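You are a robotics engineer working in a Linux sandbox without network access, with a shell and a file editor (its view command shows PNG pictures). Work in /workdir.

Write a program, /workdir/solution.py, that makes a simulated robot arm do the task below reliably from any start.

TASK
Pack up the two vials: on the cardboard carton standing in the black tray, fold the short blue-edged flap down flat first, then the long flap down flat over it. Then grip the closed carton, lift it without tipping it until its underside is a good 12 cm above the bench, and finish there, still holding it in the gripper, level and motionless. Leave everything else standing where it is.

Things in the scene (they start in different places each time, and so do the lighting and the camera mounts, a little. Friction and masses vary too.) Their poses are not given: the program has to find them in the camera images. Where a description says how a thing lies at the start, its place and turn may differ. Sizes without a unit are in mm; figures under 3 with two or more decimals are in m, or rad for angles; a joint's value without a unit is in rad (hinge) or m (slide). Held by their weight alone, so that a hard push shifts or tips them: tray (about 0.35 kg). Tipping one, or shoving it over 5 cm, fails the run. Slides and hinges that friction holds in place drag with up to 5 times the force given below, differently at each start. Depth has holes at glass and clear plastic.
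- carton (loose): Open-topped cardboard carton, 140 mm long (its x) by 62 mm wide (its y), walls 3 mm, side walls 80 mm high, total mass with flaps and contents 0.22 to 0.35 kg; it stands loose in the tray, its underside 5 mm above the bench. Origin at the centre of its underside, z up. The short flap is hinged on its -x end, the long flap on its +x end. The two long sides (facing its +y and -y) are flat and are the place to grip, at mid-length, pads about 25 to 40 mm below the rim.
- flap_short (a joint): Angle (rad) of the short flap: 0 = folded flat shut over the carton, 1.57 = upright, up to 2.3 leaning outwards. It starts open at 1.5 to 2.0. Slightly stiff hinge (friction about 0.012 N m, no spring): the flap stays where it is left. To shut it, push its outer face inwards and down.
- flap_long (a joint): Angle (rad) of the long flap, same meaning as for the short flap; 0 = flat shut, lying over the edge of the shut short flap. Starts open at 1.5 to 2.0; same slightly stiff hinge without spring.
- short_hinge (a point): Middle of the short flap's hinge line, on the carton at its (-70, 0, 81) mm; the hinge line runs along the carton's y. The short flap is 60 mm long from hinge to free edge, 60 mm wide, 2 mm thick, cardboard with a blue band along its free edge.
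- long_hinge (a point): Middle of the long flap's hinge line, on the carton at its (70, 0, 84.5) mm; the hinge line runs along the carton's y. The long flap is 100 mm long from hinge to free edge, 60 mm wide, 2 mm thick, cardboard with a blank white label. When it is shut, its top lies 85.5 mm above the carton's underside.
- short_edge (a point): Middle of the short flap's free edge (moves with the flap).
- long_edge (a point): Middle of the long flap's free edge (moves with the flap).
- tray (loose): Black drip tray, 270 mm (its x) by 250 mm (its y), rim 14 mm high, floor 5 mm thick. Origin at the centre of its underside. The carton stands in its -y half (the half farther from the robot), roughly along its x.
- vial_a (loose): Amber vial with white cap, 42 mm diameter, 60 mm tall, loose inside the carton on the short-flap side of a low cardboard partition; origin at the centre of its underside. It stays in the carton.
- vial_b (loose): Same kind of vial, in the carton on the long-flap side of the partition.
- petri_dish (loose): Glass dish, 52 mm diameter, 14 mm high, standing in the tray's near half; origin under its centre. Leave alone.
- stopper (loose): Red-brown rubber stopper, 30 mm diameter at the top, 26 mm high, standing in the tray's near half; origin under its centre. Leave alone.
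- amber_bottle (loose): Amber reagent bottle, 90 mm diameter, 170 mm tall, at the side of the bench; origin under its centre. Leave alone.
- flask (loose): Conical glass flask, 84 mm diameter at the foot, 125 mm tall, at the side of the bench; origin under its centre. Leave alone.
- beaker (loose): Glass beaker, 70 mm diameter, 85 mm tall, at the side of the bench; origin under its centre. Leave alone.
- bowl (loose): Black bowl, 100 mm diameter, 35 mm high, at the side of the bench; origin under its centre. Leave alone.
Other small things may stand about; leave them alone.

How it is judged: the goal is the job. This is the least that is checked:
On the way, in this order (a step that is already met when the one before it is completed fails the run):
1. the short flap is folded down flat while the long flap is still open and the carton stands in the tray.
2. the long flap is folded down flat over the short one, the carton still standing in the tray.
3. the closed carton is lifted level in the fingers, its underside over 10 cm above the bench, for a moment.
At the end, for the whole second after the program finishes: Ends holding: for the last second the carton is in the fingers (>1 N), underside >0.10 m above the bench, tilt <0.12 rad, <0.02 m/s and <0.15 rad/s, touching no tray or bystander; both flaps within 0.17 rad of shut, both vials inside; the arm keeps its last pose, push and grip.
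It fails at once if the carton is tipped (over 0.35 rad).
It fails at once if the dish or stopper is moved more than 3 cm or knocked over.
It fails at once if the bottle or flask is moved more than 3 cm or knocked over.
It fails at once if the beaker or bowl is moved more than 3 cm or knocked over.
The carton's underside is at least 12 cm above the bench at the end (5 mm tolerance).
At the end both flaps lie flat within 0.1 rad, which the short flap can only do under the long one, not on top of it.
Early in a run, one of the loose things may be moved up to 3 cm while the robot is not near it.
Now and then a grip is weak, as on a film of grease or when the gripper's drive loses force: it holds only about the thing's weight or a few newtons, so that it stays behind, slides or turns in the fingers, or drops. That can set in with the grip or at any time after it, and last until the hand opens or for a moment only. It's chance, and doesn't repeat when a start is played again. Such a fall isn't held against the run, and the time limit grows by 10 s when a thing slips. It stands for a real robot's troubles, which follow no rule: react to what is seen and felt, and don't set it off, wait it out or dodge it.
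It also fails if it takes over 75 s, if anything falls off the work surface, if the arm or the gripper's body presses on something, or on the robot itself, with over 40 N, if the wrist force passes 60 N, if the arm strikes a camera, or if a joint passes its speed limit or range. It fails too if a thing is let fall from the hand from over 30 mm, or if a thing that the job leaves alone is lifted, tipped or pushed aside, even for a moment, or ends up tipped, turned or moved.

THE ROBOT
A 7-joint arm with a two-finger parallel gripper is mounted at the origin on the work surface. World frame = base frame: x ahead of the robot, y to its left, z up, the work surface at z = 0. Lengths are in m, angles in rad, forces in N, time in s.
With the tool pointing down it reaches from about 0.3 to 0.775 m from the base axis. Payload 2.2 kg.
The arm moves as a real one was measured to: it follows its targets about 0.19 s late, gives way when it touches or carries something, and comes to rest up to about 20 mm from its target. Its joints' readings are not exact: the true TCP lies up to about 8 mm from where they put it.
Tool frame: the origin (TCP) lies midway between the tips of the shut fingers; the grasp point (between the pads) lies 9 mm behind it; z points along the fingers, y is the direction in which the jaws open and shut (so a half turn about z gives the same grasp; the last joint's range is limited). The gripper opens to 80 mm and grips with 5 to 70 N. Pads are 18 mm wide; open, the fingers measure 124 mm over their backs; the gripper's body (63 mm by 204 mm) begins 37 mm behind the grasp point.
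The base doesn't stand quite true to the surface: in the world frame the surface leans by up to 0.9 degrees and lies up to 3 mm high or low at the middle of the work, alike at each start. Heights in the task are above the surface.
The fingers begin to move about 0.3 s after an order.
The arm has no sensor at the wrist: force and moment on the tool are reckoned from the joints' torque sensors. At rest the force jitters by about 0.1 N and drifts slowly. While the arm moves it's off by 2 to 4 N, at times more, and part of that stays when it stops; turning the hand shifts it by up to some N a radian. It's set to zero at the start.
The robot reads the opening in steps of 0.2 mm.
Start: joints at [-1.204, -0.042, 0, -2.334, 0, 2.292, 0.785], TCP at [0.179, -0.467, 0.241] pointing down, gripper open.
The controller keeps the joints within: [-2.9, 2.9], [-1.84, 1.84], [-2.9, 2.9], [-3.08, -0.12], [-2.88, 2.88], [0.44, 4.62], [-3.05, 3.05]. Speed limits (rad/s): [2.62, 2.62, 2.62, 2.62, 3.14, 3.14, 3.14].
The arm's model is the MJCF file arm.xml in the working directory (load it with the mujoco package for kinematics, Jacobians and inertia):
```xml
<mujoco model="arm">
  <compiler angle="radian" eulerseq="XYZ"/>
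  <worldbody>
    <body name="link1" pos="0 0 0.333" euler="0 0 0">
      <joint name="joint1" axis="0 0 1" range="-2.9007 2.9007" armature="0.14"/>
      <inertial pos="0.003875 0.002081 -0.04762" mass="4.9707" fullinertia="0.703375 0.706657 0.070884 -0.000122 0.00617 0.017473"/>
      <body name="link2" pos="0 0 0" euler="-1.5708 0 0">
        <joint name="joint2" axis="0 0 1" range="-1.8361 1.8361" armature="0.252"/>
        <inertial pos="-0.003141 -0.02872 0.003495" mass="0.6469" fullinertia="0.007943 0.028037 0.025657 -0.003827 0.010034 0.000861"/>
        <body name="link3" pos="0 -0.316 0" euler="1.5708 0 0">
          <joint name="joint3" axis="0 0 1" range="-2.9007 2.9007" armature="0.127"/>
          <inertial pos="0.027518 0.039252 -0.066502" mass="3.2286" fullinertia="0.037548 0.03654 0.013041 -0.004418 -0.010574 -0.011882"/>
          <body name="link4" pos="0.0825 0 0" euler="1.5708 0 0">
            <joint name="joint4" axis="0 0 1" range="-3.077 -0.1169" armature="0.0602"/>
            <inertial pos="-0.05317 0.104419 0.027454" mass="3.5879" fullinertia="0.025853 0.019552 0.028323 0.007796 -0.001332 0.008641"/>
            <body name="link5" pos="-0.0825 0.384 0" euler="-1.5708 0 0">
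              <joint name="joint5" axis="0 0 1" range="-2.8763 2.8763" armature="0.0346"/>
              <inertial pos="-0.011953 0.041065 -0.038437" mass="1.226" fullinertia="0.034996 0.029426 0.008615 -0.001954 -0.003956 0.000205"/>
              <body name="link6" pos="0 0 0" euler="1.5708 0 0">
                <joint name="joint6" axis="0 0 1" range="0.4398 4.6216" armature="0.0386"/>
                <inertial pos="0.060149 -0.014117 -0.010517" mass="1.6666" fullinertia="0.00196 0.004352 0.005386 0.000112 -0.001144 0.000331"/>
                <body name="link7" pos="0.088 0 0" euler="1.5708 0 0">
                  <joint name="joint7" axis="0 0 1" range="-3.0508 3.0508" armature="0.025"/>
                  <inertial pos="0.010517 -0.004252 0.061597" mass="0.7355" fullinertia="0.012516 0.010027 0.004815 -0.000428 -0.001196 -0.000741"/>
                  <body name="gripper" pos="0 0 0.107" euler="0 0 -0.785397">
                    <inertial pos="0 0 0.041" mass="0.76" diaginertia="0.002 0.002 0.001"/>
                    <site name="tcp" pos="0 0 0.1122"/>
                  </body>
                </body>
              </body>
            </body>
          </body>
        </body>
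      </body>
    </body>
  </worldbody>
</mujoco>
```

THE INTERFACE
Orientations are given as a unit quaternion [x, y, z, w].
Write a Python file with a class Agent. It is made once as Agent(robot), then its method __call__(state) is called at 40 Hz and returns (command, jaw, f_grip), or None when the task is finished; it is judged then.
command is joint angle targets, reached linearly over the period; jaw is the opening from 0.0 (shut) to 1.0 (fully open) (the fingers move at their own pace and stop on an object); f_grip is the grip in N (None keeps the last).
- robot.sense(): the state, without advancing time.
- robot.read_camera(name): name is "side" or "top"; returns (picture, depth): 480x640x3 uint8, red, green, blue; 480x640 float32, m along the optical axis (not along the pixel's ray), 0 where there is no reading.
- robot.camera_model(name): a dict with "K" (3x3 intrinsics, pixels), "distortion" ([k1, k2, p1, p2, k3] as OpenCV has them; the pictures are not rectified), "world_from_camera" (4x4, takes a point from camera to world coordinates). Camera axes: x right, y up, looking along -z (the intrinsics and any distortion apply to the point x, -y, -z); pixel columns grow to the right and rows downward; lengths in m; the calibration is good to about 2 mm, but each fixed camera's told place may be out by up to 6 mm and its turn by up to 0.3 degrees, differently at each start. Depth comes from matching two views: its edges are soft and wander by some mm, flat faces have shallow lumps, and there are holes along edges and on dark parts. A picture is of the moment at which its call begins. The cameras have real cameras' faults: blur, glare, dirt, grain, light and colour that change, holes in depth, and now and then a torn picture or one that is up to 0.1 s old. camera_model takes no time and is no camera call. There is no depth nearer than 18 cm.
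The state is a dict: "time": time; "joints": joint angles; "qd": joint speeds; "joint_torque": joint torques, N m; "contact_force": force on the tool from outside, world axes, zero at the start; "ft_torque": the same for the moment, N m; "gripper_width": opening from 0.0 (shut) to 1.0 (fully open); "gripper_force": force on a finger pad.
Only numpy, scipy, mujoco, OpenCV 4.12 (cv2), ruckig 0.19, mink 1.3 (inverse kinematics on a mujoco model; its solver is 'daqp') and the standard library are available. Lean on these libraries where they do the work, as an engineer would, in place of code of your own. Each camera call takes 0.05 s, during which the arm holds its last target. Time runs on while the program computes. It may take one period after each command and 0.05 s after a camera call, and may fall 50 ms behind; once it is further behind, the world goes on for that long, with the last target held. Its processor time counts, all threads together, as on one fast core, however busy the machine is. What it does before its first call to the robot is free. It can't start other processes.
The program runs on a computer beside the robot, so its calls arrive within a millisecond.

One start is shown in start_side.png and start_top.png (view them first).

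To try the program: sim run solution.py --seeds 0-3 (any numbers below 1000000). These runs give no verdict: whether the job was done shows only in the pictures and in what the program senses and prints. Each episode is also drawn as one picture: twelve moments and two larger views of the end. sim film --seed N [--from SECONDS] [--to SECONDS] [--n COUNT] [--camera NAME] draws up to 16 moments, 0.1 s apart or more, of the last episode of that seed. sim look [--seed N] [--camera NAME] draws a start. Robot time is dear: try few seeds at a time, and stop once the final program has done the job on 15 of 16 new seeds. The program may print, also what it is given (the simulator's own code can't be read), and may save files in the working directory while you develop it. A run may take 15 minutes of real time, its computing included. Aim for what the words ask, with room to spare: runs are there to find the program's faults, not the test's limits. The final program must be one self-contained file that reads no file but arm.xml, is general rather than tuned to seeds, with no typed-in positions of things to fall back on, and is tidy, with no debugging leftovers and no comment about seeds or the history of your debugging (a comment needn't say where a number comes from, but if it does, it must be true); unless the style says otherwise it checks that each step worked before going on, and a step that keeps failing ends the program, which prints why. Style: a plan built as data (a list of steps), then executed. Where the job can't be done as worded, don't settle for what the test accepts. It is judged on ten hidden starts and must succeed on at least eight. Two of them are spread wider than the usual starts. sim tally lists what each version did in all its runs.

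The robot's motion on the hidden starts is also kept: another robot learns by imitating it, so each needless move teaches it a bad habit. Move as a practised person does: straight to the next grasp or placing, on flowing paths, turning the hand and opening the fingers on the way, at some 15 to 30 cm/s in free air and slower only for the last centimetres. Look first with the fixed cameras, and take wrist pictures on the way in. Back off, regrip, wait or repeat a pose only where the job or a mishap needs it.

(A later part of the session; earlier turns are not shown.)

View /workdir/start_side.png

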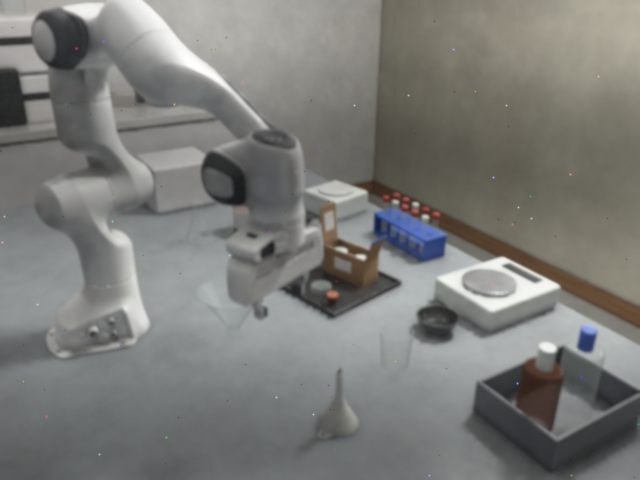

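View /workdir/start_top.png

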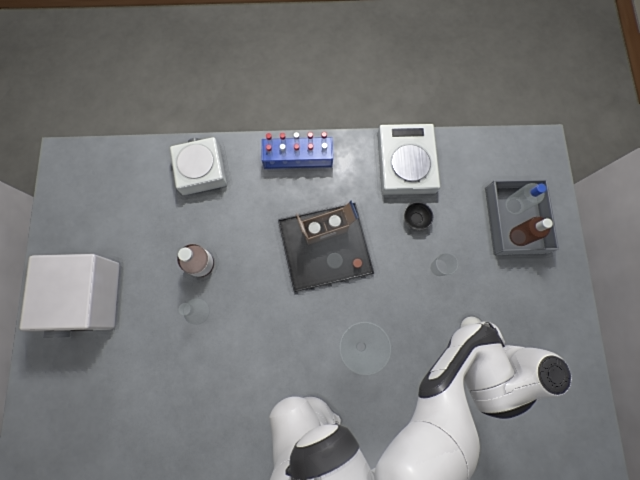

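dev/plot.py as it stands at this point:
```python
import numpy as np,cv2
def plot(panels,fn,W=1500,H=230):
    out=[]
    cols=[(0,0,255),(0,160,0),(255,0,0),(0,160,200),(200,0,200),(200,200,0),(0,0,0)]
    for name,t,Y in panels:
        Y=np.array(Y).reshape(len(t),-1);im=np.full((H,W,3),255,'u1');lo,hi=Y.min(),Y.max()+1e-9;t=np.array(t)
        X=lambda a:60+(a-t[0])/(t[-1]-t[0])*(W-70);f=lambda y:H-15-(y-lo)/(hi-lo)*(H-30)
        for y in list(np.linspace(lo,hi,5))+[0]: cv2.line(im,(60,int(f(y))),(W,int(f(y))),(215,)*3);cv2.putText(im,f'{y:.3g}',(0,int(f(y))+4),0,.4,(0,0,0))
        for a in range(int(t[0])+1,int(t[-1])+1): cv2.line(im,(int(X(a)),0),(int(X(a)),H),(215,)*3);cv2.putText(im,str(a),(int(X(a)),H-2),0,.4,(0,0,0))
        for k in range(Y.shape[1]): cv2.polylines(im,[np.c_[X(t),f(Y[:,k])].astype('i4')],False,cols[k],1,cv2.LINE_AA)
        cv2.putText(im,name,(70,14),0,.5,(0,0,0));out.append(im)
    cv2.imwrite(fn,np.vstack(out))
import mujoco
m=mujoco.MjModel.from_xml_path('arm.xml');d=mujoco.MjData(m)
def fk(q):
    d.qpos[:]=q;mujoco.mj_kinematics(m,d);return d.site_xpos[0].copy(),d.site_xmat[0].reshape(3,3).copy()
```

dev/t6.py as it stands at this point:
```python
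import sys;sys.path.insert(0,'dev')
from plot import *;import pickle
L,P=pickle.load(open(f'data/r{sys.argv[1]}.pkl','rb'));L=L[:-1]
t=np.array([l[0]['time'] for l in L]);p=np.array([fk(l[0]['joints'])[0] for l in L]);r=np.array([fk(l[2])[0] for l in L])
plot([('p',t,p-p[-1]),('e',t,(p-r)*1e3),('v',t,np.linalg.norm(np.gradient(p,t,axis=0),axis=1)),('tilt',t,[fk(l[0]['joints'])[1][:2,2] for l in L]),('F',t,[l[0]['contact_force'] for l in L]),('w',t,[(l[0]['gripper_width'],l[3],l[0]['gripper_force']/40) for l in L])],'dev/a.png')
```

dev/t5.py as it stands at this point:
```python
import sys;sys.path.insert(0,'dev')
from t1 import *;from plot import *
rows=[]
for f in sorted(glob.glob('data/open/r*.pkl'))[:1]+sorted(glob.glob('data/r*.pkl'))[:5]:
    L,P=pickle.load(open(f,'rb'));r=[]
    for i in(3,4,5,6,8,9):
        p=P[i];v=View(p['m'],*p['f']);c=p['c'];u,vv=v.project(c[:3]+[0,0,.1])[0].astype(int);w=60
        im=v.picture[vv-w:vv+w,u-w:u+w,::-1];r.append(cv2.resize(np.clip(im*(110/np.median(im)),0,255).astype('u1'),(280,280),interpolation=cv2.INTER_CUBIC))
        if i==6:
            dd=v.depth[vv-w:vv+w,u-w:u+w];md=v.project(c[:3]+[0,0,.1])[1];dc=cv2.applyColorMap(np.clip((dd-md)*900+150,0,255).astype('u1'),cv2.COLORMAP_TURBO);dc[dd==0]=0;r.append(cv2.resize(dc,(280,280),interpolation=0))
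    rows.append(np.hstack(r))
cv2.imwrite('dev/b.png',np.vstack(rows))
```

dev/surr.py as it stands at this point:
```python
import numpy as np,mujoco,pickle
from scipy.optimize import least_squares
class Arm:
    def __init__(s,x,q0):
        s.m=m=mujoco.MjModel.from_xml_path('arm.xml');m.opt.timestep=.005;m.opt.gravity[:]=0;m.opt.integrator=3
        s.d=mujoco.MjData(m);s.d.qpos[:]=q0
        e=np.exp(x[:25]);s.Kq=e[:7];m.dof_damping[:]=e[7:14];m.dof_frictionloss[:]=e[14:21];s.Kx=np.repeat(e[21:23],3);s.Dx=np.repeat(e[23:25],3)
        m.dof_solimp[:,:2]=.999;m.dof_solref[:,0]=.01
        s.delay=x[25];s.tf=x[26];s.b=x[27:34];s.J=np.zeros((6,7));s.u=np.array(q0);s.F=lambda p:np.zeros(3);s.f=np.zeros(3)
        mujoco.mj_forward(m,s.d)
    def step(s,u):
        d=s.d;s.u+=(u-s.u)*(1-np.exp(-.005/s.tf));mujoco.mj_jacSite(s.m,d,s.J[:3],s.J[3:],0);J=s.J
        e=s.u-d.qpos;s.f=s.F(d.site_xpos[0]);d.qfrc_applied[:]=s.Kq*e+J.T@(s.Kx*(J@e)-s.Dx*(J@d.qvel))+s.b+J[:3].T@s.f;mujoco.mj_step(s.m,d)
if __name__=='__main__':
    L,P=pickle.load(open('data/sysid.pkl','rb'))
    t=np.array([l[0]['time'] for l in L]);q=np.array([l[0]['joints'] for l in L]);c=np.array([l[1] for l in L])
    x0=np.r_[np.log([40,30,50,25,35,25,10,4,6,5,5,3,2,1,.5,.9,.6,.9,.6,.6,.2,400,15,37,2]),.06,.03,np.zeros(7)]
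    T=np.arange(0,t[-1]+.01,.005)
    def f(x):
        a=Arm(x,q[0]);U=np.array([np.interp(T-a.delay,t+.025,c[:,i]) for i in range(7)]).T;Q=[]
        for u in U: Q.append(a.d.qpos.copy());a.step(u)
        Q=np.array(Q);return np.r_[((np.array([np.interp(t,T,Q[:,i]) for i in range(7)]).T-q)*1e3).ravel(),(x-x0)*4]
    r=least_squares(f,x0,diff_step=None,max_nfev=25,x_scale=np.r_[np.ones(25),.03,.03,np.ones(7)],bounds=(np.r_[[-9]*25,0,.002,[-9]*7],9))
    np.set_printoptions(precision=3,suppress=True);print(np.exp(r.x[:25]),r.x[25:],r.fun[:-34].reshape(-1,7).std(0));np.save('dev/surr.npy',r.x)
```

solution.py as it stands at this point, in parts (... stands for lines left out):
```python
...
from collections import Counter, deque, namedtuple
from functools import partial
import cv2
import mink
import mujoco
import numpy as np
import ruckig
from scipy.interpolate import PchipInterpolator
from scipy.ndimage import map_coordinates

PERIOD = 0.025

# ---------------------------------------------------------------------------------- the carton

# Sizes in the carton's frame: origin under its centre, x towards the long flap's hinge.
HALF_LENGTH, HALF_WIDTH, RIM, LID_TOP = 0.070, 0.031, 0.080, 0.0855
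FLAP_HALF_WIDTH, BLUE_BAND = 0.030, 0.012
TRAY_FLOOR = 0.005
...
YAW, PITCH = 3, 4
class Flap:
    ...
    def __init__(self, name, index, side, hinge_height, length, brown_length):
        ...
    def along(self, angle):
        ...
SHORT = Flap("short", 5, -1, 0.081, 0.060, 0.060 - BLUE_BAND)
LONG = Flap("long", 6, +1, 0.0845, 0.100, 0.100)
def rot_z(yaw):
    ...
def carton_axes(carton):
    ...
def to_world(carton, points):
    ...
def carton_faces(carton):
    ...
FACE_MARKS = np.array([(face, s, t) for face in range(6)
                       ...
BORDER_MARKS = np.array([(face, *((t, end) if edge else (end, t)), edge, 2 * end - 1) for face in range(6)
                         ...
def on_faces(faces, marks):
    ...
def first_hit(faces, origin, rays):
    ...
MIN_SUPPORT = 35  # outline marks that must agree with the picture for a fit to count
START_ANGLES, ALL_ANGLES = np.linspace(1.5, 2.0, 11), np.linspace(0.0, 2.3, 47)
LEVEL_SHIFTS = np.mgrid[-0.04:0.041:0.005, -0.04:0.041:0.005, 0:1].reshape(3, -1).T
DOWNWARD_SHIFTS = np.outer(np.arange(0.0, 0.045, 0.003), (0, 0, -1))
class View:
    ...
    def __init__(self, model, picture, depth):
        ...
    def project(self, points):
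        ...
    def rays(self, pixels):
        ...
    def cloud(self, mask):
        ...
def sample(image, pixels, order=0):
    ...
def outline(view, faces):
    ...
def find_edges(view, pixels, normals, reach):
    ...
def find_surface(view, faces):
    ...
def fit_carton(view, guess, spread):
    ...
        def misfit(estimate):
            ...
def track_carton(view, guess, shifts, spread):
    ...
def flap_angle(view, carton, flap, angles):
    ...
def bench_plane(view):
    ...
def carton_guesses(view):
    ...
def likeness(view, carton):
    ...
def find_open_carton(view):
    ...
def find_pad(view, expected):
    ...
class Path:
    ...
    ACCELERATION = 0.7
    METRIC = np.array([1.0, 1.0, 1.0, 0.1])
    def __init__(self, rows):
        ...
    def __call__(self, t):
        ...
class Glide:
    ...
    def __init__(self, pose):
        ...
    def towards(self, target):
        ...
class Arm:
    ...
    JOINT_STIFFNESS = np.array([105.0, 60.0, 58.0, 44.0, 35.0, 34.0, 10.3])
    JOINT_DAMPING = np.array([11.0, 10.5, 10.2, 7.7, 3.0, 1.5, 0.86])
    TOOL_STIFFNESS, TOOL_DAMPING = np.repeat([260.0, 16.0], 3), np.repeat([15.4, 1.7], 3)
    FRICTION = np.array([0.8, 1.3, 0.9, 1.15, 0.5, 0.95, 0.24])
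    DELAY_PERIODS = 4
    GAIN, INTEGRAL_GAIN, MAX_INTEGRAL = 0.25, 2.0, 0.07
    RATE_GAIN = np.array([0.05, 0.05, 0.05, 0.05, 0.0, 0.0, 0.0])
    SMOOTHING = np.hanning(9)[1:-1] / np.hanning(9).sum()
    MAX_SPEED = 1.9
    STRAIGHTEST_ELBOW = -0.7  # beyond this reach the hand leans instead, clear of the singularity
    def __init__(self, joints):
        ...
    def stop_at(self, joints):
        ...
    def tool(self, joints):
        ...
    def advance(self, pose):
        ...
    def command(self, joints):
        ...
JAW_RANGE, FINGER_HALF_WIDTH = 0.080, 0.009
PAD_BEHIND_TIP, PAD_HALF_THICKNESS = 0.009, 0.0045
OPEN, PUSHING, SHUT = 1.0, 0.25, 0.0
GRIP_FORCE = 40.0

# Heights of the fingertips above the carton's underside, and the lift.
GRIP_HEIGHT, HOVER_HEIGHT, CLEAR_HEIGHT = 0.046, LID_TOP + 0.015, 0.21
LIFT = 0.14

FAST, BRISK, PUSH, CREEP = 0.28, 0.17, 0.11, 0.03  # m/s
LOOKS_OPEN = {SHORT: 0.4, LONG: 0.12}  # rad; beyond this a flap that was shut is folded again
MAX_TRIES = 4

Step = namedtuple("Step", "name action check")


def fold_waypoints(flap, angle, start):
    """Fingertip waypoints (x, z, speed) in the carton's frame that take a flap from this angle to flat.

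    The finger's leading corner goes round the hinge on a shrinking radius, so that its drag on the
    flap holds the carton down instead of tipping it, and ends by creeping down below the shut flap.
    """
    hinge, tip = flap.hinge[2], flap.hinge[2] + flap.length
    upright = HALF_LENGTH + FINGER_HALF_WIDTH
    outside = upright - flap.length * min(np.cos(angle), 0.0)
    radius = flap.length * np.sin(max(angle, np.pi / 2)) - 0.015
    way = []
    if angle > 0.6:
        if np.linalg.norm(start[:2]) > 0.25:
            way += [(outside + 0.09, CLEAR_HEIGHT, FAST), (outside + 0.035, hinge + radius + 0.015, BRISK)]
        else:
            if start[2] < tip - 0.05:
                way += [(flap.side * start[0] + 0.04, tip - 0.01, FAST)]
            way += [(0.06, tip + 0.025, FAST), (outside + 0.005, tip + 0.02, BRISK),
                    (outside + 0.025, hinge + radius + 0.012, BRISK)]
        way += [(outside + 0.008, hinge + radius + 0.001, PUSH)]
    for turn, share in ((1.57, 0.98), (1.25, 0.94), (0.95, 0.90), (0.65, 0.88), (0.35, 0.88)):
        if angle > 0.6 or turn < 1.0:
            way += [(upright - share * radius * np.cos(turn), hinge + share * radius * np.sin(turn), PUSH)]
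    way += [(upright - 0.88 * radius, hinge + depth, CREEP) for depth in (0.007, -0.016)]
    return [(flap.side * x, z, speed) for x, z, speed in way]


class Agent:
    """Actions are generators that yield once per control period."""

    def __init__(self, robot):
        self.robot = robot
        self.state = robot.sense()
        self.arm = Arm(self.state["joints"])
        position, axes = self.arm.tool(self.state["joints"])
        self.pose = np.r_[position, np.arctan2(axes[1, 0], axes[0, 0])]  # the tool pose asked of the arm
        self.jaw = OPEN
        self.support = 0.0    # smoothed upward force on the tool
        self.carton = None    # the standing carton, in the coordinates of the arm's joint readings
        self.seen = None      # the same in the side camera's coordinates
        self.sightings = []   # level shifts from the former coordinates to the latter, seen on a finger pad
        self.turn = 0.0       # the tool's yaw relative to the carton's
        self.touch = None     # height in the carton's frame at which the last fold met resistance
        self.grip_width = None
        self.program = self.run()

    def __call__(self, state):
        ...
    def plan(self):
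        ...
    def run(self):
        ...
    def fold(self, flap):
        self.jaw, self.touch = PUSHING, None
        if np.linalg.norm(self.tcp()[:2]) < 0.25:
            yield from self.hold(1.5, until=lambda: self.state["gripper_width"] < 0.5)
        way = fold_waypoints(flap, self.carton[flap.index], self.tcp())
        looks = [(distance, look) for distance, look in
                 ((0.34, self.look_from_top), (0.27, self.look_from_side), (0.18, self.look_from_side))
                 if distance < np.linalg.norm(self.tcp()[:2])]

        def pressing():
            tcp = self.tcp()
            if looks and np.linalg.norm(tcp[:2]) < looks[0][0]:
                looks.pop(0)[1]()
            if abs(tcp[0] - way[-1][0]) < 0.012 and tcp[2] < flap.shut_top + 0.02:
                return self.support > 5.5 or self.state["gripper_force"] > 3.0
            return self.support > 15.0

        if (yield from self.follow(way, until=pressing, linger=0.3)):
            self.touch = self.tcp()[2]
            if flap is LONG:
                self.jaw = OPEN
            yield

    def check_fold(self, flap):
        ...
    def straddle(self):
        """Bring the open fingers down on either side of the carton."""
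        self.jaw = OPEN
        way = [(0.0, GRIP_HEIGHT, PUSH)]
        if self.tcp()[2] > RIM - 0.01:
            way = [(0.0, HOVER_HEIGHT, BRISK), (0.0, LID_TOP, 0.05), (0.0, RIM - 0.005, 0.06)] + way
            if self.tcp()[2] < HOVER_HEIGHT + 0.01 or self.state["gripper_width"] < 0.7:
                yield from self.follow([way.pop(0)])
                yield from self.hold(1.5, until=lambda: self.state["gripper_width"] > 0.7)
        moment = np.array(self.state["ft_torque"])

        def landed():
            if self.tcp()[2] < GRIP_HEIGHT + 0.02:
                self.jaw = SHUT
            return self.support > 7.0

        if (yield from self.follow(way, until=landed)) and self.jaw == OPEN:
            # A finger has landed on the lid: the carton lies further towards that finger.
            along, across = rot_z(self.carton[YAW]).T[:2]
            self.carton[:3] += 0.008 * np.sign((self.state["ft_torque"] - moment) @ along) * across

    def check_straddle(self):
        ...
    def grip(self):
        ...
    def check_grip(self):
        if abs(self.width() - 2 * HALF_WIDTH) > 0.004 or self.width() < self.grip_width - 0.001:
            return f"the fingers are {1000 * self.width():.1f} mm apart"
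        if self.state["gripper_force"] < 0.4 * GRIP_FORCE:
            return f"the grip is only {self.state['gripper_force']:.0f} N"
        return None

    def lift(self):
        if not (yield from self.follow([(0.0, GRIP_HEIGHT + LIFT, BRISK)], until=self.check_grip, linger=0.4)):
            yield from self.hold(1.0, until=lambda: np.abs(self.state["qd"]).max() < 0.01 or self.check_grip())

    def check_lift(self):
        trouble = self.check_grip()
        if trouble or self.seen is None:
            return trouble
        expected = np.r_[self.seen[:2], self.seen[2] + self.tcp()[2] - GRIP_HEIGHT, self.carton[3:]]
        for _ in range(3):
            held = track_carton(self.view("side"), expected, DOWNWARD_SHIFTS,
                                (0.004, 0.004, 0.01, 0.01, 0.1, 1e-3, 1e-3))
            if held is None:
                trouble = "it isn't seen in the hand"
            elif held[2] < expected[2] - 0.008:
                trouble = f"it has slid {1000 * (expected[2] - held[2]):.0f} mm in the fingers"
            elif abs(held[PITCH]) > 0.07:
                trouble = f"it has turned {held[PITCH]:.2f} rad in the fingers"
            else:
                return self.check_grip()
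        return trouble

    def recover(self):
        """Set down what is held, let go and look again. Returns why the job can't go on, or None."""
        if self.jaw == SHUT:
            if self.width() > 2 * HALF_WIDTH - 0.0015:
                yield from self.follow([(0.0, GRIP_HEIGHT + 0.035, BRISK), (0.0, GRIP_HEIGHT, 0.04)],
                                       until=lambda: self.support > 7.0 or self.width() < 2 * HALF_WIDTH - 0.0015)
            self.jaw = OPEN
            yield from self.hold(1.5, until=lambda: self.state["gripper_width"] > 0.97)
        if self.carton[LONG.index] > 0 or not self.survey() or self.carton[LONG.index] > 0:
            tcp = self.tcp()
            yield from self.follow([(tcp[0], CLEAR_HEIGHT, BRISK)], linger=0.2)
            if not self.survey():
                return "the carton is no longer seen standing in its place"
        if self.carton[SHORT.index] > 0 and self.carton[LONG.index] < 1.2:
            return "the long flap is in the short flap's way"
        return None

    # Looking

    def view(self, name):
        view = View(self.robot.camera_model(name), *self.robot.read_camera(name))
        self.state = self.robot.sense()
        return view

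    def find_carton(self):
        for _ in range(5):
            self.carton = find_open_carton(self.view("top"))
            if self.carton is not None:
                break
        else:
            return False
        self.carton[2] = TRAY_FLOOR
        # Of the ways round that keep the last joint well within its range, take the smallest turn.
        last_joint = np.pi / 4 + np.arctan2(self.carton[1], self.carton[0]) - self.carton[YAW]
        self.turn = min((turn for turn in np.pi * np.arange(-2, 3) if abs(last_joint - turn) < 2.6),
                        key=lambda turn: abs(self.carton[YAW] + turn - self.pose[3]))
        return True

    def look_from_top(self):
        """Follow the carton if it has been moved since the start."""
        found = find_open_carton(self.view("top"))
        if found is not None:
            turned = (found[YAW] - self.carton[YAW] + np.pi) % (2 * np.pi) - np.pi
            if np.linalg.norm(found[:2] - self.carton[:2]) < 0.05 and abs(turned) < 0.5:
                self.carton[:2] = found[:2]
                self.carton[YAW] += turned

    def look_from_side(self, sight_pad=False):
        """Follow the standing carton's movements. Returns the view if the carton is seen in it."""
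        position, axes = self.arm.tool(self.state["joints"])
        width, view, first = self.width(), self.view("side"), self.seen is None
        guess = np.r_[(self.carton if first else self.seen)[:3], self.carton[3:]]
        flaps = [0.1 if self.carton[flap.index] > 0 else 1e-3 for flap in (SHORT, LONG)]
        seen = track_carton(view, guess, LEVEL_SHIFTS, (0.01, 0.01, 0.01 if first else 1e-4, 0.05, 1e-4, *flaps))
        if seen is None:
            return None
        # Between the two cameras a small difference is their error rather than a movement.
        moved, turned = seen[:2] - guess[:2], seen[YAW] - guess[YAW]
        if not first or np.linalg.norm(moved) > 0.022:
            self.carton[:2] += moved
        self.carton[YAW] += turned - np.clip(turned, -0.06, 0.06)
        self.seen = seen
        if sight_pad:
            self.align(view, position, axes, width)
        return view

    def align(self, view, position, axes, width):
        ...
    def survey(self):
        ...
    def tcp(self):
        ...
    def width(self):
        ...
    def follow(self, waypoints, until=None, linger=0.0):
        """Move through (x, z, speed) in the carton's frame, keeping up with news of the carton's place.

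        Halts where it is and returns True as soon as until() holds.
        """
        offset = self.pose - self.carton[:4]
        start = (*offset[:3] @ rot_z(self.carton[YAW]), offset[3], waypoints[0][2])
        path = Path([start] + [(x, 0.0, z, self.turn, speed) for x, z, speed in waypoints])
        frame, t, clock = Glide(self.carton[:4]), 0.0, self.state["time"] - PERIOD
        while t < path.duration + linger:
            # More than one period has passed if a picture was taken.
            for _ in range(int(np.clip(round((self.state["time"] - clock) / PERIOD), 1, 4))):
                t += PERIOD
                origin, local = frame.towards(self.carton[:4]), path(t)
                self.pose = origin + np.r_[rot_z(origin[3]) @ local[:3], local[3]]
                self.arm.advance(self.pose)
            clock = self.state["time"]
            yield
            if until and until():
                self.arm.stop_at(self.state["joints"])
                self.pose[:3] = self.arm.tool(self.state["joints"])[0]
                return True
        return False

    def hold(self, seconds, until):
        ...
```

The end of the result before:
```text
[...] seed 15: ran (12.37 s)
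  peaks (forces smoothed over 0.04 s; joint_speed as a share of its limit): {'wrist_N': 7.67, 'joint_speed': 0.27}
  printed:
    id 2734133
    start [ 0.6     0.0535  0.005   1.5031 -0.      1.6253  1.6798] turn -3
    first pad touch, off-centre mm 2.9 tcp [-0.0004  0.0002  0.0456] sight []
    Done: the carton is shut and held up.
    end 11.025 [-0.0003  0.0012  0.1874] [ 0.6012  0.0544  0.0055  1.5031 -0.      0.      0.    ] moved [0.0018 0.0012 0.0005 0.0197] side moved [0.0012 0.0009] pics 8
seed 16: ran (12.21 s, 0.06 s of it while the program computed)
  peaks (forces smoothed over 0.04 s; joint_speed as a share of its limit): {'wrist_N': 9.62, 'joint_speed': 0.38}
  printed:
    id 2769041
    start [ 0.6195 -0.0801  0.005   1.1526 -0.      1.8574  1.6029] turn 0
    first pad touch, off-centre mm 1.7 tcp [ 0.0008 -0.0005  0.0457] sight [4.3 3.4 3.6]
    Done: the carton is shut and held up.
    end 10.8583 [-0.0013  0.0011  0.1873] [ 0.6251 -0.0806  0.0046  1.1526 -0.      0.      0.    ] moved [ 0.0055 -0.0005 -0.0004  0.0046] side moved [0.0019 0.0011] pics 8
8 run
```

```bash
cd /workdir; cat > dev/t12.py <<'E'
import sys;sys.path[:0]=['.','dev']
import pickle,glob
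from solution import *;from plot import fk
rows=[]
for f in (sorted(glob.glob('data/r*.pkl')) if len(sys.argv)<2 else [f'data/r{i}.pkl' for i in sys.argv[1:]]):
    L,P=pickle.load(open(f,'rb'));r=[]
    g=np.array([l[0]['gripper_force'] for l in L if l[3]==.25]);print(f,'push force',np.round(np.percentile(g[(g>.05)],[25,75]),2))
    for p in(P[3],P[4],P[5],P[-1]):
        v=View(p['m'],*p['f']);c=p['c'];u,vv=v.project(c[:3]+[0,0,.2 if p is P[-1] else .09])[0].astype(int);w=50
        im=v.picture[vv-w:vv+w,u-w:u+w,::-1];im=cv2.resize(np.clip(im*(110/np.median(im)),0,255).astype('u1'),(240,240),interpolation=cv2.INTER_CUBIC);cv2.putText(im,f[6:13],(2,12),0,.45,(0,255,255));r.append(im)
    rows.append(np.hstack(r))
if len(rows)%2: rows.append(rows[0]*0)
cv2.imwrite('dev/b.png',np.vstack([np.hstack(rows[i:i+2]) for i in range(0,len(rows),2)]))
E
python dev/t12.py; python dev/t6.py 2971487
```

View /workdir/dev/b.png

View /workdir/dev/a.png

```text
data/r2729567.pkl push force [0.23 0.28]
data/r2734133.pkl push force [0.13 0.19]
data/r2763605.pkl push force [0.16 0.6 ]
data/r2769041.pkl push force [0.32 0.74]
data/r2855815.pkl push force [0.32 0.56]
data/r2971487.pkl push force [0.2  0.29]
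data/r3002821.pkl push force [0.17 0.37]
data/r3028018.pkl push force [0.27 0.51]
```

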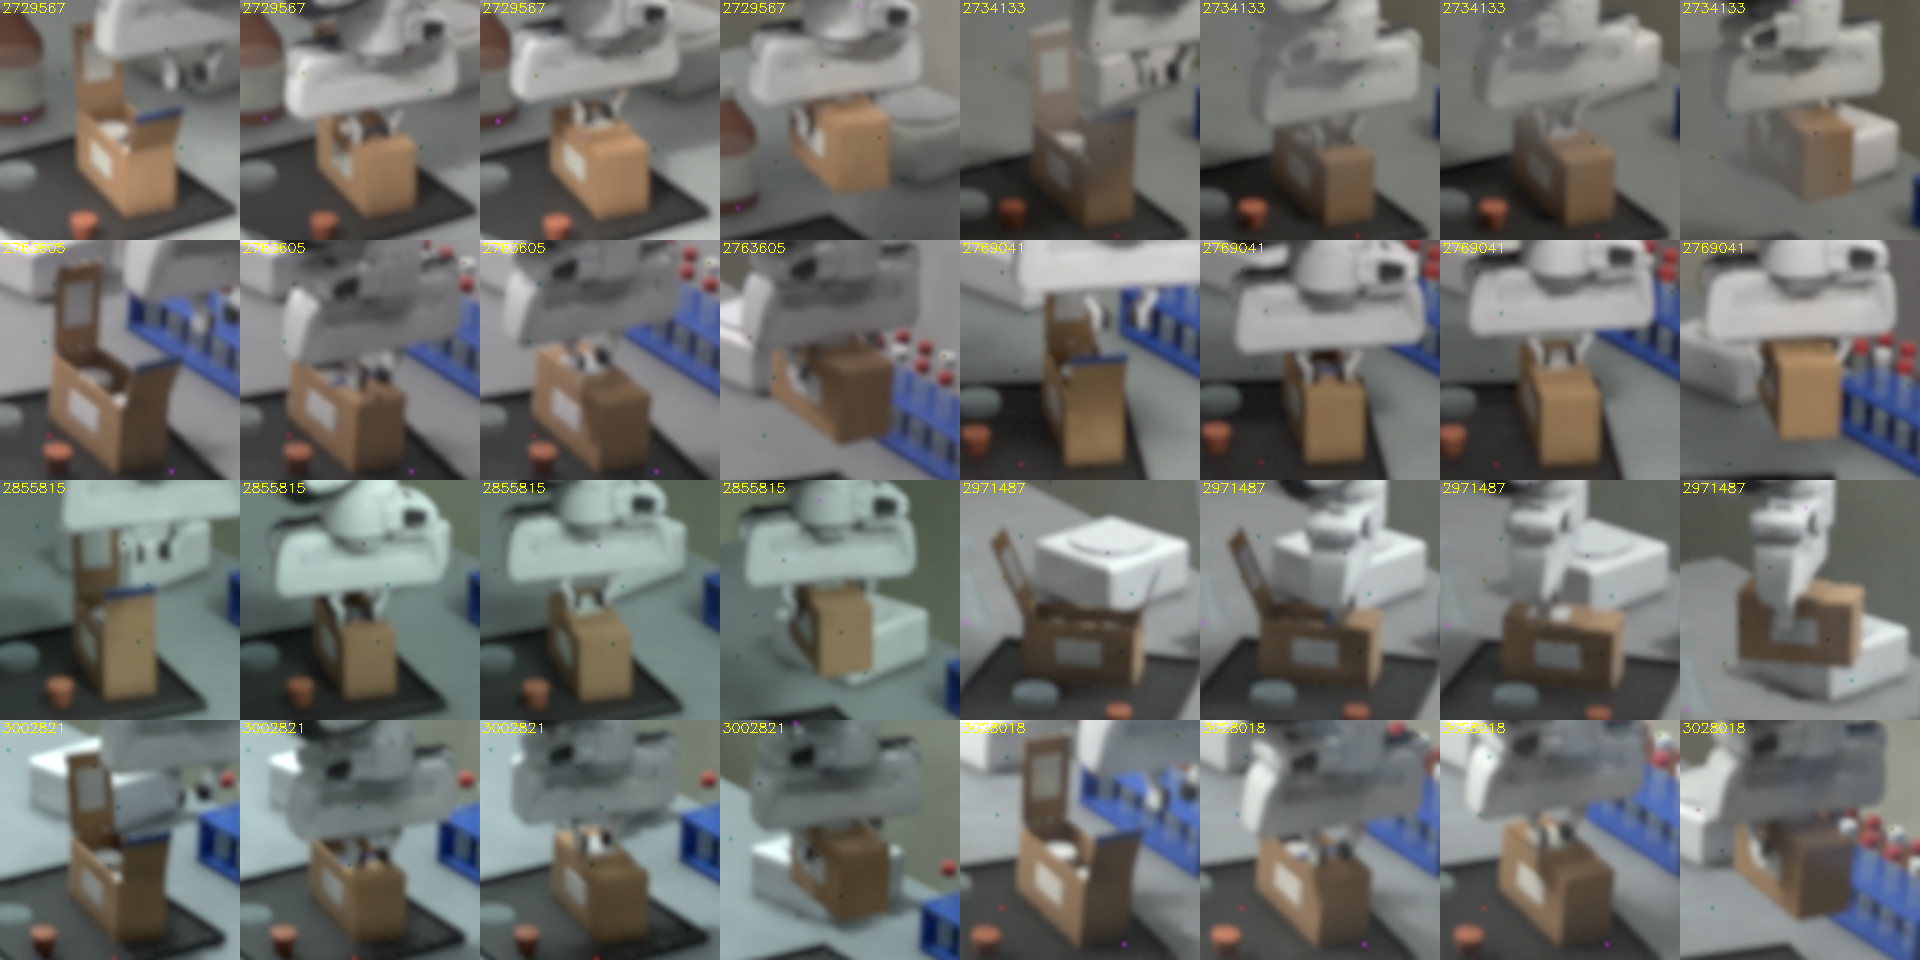

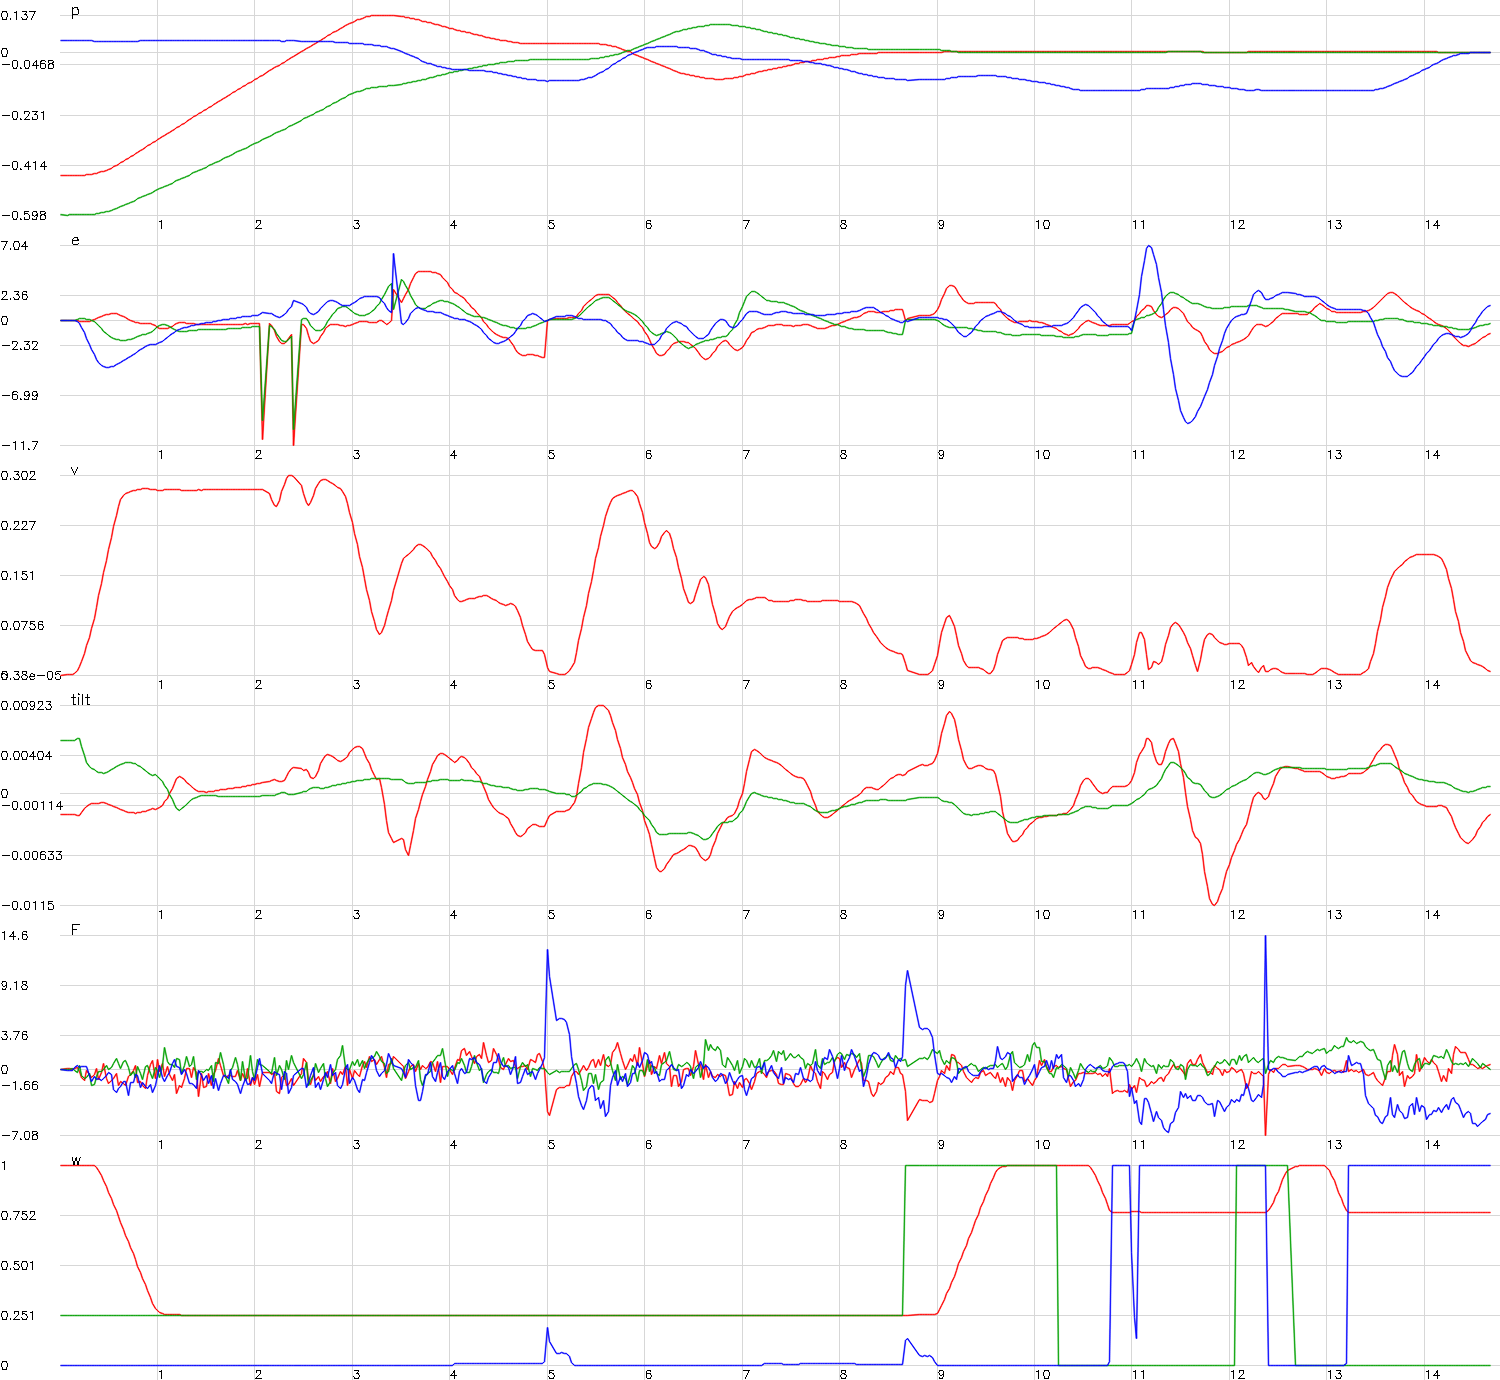

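```bash
cd /workdir; python - <<'E'
s=open('solution.py').read()
def rep(a,b):
    global s
    assert s.count(a)==1,a
    s=s.replace(a,b)
def between(a,b,new):
    global s
    i=s.index(a);j=s.index(b,i);s=s[:i]+new+s[j:]
rep("PERIOD = 0.025\n","cv2.setNumThreads(1)\n\nPERIOD = 0.025\n")
between("def fold_waypoints","class Agent",'''def fold_waypoints(flap, angle, start):
    """Fingertip waypoints (x, y, z, speed) in the carton's frame that take a flap from this angle to flat.

    The finger's leading corner goes round the hinge on a shrinking radius, so that its drag on the
    flap holds the carton down instead of tipping it, and ends by creeping down below the shut flap.
    """
    mirror = np.array([flap.side, 1.0, 1.0, 1.0])  # worked out with x towards the flap's end
    start = start * mirror[:3]
    hinge, tip = flap.hinge[2], flap.hinge[2] + flap.length
    upright = HALF_LENGTH + FINGER_HALF_WIDTH
    outside = upright - flap.length * min(np.cos(angle), 0.0)
    radius = flap.length * np.sin(max(angle, np.pi / 2)) - 0.015
    way, arc = [], [(1.57, 0.98), (1.25, 0.94), (0.95, 0.90), (0.65, 0.88), (0.35, 0.88)]
    if angle < 0.6:
        arc = arc[2:]
    else:
        entry = np.array([outside + 0.028, 0.0])
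        if np.linalg.norm(start[:2]) > NEAR:
            bearing = (start[:2] - entry) / np.linalg.norm(start[:2] - entry) + (0.5, 0.0)
            way += [(*(entry + 0.09 * bearing / np.linalg.norm(bearing)), CLEAR_HEIGHT - 0.01, FAST)]
        else:
            if start[2] < tip - 0.05:
                way += [(start[0] + 0.04, 0.0, tip - 0.01, FAST)]
            way += [(0.06, 0.0, tip + 0.025, FAST), (outside + 0.008, 0.0, tip + 0.02, BRISK)]
        way += [(*entry, hinge + radius + 0.012, BRISK), (outside + 0.008, 0.0, hinge + radius + 0.001, PUSH)]
    way += [(upright - share * radius * np.cos(turn), 0.0, hinge + share * radius * np.sin(turn), PUSH)
            for turn, share in arc]
    way += [(upright - arc[-1][1] * radius, 0.0, hinge + height, CREEP) for height in (0.007, -0.016)]
    return np.array(way) * mirror


def centred(*heights_and_speeds):
    """Waypoints on the vertical through the carton's centre."""
    return [(0.0, 0.0, z, speed) for z, speed in heights_and_speeds]


''')
rep("LIFT = 0.14\n","LIFT = 0.14\nNEAR = 0.25  # level distance within which the hand is at the carton rather than on its way there\n")
rep("        self.grip_width = None\n","        self.grip_width = None\n        self.last_firm = 0.0  # time at which the pads last pressed firmly\n        self.lost_sight = False\n")
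rep('''        try:
            next''','''        if state["gripper_force"] > 0.4 * GRIP_FORCE:
            self.last_firm = state["time"]
        try:
            next''')
rep('np.linalg.norm(self.tcp()[:2]) < 0.25','np.linalg.norm(self.tcp()[:2]) < NEAR')
between("        looks = [(distance","        def pressing",'''        # The carton may be moved while the hand is on its way, so it is looked at again at these distances.
        looks = [(0.40, self.look_from_top), (0.33, self.look_from_side), (0.22, self.look_from_side)]
        if np.linalg.norm(self.tcp()[:2]) < NEAR:
            looks = []

''')
rep("np.linalg.norm(tcp[:2]) < looks","np.linalg.norm(tcp) < looks")
rep("way = [(0.0, GRIP_HEIGHT, PUSH)]","way = centred((GRIP_HEIGHT, PUSH))")
rep("[(0.0, HOVER_HEIGHT, BRISK), (0.0, LID_TOP, 0.05), (0.0, RIM - 0.005, 0.06)] + way","centred((HOVER_HEIGHT, BRISK), (LID_TOP, 0.05), (RIM - 0.005, 0.06)) + way")
rep('''        if self.state["gripper_force"] < 0.4 * GRIP_FORCE:
''','''        if self.state["time"] - self.last_firm > 0.15:
''')
between("    def lift(self)","    # Looking",'''    def lift(self):
        if (yield from self.follow(centred((GRIP_HEIGHT + LIFT, BRISK)), until=self.check_grip, linger=0.25)):
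            return
        speeds = deque([np.inf], maxlen=5)

        def settled():
            speeds.append(np.abs(self.state["qd"]).max())
            return max(speeds) < 0.012 or self.check_grip()

        yield from self.hold(1.5, until=settled)

    def check_lift(self):
        trouble = self.check_grip() or self.slip_seen()
        return trouble or self.check_grip()

    def slip_seen(self):
        """How the side camera shows the lifted carton to have slipped, or None."""
        trouble = None
        if self.seen is not None:
            expected = np.r_[self.seen[:2], self.seen[2] + self.tcp()[2] - GRIP_HEIGHT, self.carton[3:]]
            for _ in range(3):
                held = track_carton(self.view("side"), expected, DOWNWARD_SHIFTS,
                                    (0.004, 0.004, 0.01, 0.01, 0.1, 1e-3, 1e-3))
                if held is None:
                    continue
                if held[2] < expected[2] - 0.008:
                    trouble = f"it has slid {1000 * (expected[2] - held[2]):.0f} mm in the fingers"
                elif abs(held[PITCH]) > 0.07:
                    trouble = f"it has turned {held[PITCH]:.2f} rad in the fingers"
                else:
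                    return None
            # Out of sight once may be a large slip; after a fresh grip too, it is the view that is poor.
            if trouble is None and not self.lost_sight:
                self.lost_sight, trouble = True, "it isn't seen where the hand should hold it"
        if trouble is None:
            print("The side camera doesn't show the lifted carton: the hold is checked by feel alone.")
        return trouble

    def recover(self):
        """Set down what is held, let go and look again. Returns why the job can't go on, or None."""
        def dropped():
            return self.width() < 2 * HALF_WIDTH - 0.0015

        if self.jaw == SHUT:
            if not dropped():
                # Slowly for as far as the carton can have slid down in the fingers.
                way = centred((LID_TOP, CREEP)) if self.tcp()[2] > LID_TOP + 0.01 else []
                way = centred((self.tcp()[2] - 0.002, BRISK)) * len(way) + way + centred((GRIP_HEIGHT - 0.003, CREEP))
                yield from self.follow(way, until=lambda: self.support > 4.0 or dropped(), linger=0.2)
            self.jaw = OPEN
            yield from self.hold(1.5, until=lambda: self.state["gripper_width"] > 0.97)
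        if not (self.all_shut() and self.survey() and self.all_shut()):
            yield from self.follow([(*self.tcp()[:2], CLEAR_HEIGHT, BRISK)], linger=0.2)
            if not self.survey():
                return "the carton is no longer seen standing in its place"
        if self.carton[SHORT.index] > 0 and self.carton[LONG.index] < 1.2:
            return "the long flap is in the short flap's way"
        return None

    def all_shut(self):
        return self.carton[SHORT.index] == 0 and self.carton[LONG.index] == 0

''')
between("                way = centred((LID_TOP, CREEP))","                yield from self.follow(way, until=lambda: self.support > 4.0",'''                way = centred((LID_TOP + 0.02, BRISK), (LID_TOP - 0.005, 0.05), (GRIP_HEIGHT - 0.003, CREEP))
                way = [point for point in way[:-1] if point[2] < self.tcp()[2] - 0.005] + way[-1:]
''')
rep('''        self.carton[2] = TRAY_FLOOR
''','''        self.carton[2] = TRAY_FLOOR
        self.carton[5:] = np.clip(self.carton[5:], START_ANGLES[0], START_ANGLES[-1])
''')
between("        found = find_open_carton(self.view(\"top\"))\n        if found is not None:\n            turned","    def look_from_side",'''        found = track_carton(self.view("top"), self.carton, LEVEL_SHIFTS, (0.02, 0.02, 0.005, 0.2, 1e-4, 0.05, 0.05))
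        if found is not None and np.linalg.norm(found[:2] - self.carton[:2]) > 0.005:
            self.carton[[0, 1, YAW]] = found[[0, 1, YAW]]

''')
rep('''        self.seen = seen
''','''        if self.carton[LONG.index] > 0:  # the fingers have to come down outside it, so err on the open side
            self.carton[LONG.index] = max(self.carton[LONG.index], min(seen[LONG.index], ALL_ANGLES[-1]))
        self.seen = seen
''')
rep("Move through (x, z, speed)","Move through (x, y, z, speed)")
rep("[(x, 0.0, z, self.turn, speed) for x, z, speed in waypoints]","[(x, y, z, self.turn, speed) for x, y, z, speed in waypoints]")
rep("waypoints[0][2])","waypoints[0][3])")
open('solution.py','w').write(s)
E
cat > dev/t13.py <<'E'
# reach / limits check of the whole motion on the offline arm model, for extreme placements
import sys;sys.path[:0]=['.','dev']
import solution as S,surr,numpy as np
from plot import *
X=np.load('dev/surr.npy');q0=np.array([-1.204,-.042,0,-2.334,0,2.292,.785])
def run(x,y,yw,al=2.0,show=False):
    a=surr.Arm(X,q0)
    class R:
        def sense(s): return dict(time=0,joints=q0.copy(),qd=np.zeros(7))
    A=S.Agent(R());A.view=lambda n:None;S.find_open_carton=lambda v:np.array([x,y,0,yw,0,al,al]);A.find_carton()
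    def prog():
        for f in(S.SHORT,S.LONG): yield from A.follow(S.fold_waypoints(f,al,A.tcp())[:-1],linger=.3)
        yield from A.follow(S.centred((.046,.1)));yield from A.follow(S.centred((.186,.17)),linger=.5)
    A.program=prog();T=[-1,0];U=[q0,q0];t=0;L=[]
    while 1:
        o=A(dict(time=t,joints=a.d.qpos.copy(),contact_force=np.zeros(3),gripper_force=0))
        if o is None:break
        T.append(t+.025);U.append(o[0]);L.append((t,A.pose[:3].copy(),fk(a.d.qpos)[0],a.d.qpos.copy(),a.d.qvel.copy(),fk(a.d.qpos)[1][:2,2]))
        for i in range(5): a.step(np.array([np.interp(t-a.delay,T[-8:],z) for z in np.array(U[-8:]).T]));t+=.005
    t,r,p,q,qd,til=[np.array(z) for z in zip(*L)];e=p-np.array([np.interp(t-.2,t,z) for z in r.T]).T;k=t>2
    print((x,y,yw),'T %.1f'%t[-1],'err',abs(e[k]).max(0)*1e3,'tilt %.2f end %.3f'%(np.linalg.norm(til,axis=1).max(),np.linalg.norm(til[-1])),'q7',q[:,6].min().round(2),q[:,6].max().round(2),'q4',q[:,3].max().round(2),'qd',abs(qd).max().round(2))
    return (p-[x,y,.005])@S.rot_z(yw),np.linalg.norm(np.gradient(p,t,axis=0),axis=1),t
np.set_printoptions(precision=1,suppress=True)
im=np.full((900,1500,3),255,'u1')
for c in[(.63,0,1.57),(.64,.135,2.36),(.7,.28,1.57),(.72,.25,1.0),(.72,-.25,2.2),(.48,-.25,.8),(.5,.3,.7),(.6,-.2,2.5),(.66,.1,1.5),(.75,0,.8)]:
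    p,v,t=run(*c)
    for Y,o in((p[:,2],400),(p[:,1],800)): cv2.polylines(im,[np.c_[900+p[:,0]*1500,o-Y*1500].astype('i4')],False,(200,0,0),1,cv2.LINE_AA)
for f in S.carton_faces(np.array([0,0,0,0,0,2,2.])): cv2.line(im,*[(int(900+z[0]*1500),int(400-z[2]*1500)) for z in(f[0],f[0]+f[2])],(0,0,200),2)
cv2.imwrite('dev/a.png',im)
E
OMP_NUM_THREADS=1 python dev/t13.py
```

View /workdir/dev/a.png

```text
(0.63, 0, 1.57) T 9.6 err [1.6 1.7 2. ] tilt 0.01 end 0.001 q7 0.78 2.59 q4 -1.81 qd 0.87
(0.64, 0.135, 2.36) T 10.4 err [1.9 1.1 1.9] tilt 0.01 end 0.000 q7 0.78 1.99 q4 -1.35 qd 0.83
(0.7, 0.28, 1.57) T 10.7 err [3.1 1.8 1.8] tilt 0.10 end 0.001 q7 -0.74 0.78 q4 -0.78 qd 0.97
(0.72, 0.25, 1.0) T 10.5 err [12.3  5.7  2.8] tilt 0.35 end 0.002 q7 -0.18 0.78 q4 -0.78 qd 1.71
(0.72, -0.25, 2.2) T 10.0 err [10.6  5.5  3. ] tilt 0.31 end 0.001 q7 0.78 1.52 q4 -0.78 qd 1.51
(0.48, -0.25, 0.8) T 8.8 err [1.6 1.7 2. ] tilt 0.06 end 0.001 q7 -0.92 0.78 q4 -2.01 qd 1.91
(0.5, 0.3, 0.7) T 10.3 err [1.6 2.9 3.7] tilt 0.01 end 0.001 q7 0.09 0.78 q4 -1.39 qd 1.08
(0.6, -0.2, 2.5) T 9.8 err [1.7 1.8 2.9] tilt 0.01 end 0.001 q7 0.78 1.2 q4 -1.21 qd 0.82
(0.66, 0.1, 1.5) T 9.9 err [1.  2.1 1.9] tilt 0.01 end 0.001 q7 0.78 2.78 q4 -1.48 qd 0.9
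(0.75, 0, 0.8) T 9.9 err [9.1 1.6 2.1] tilt 0.26 end 0.000 q7 -0.32 0.78 q4 -0.78 qd 1.68
```

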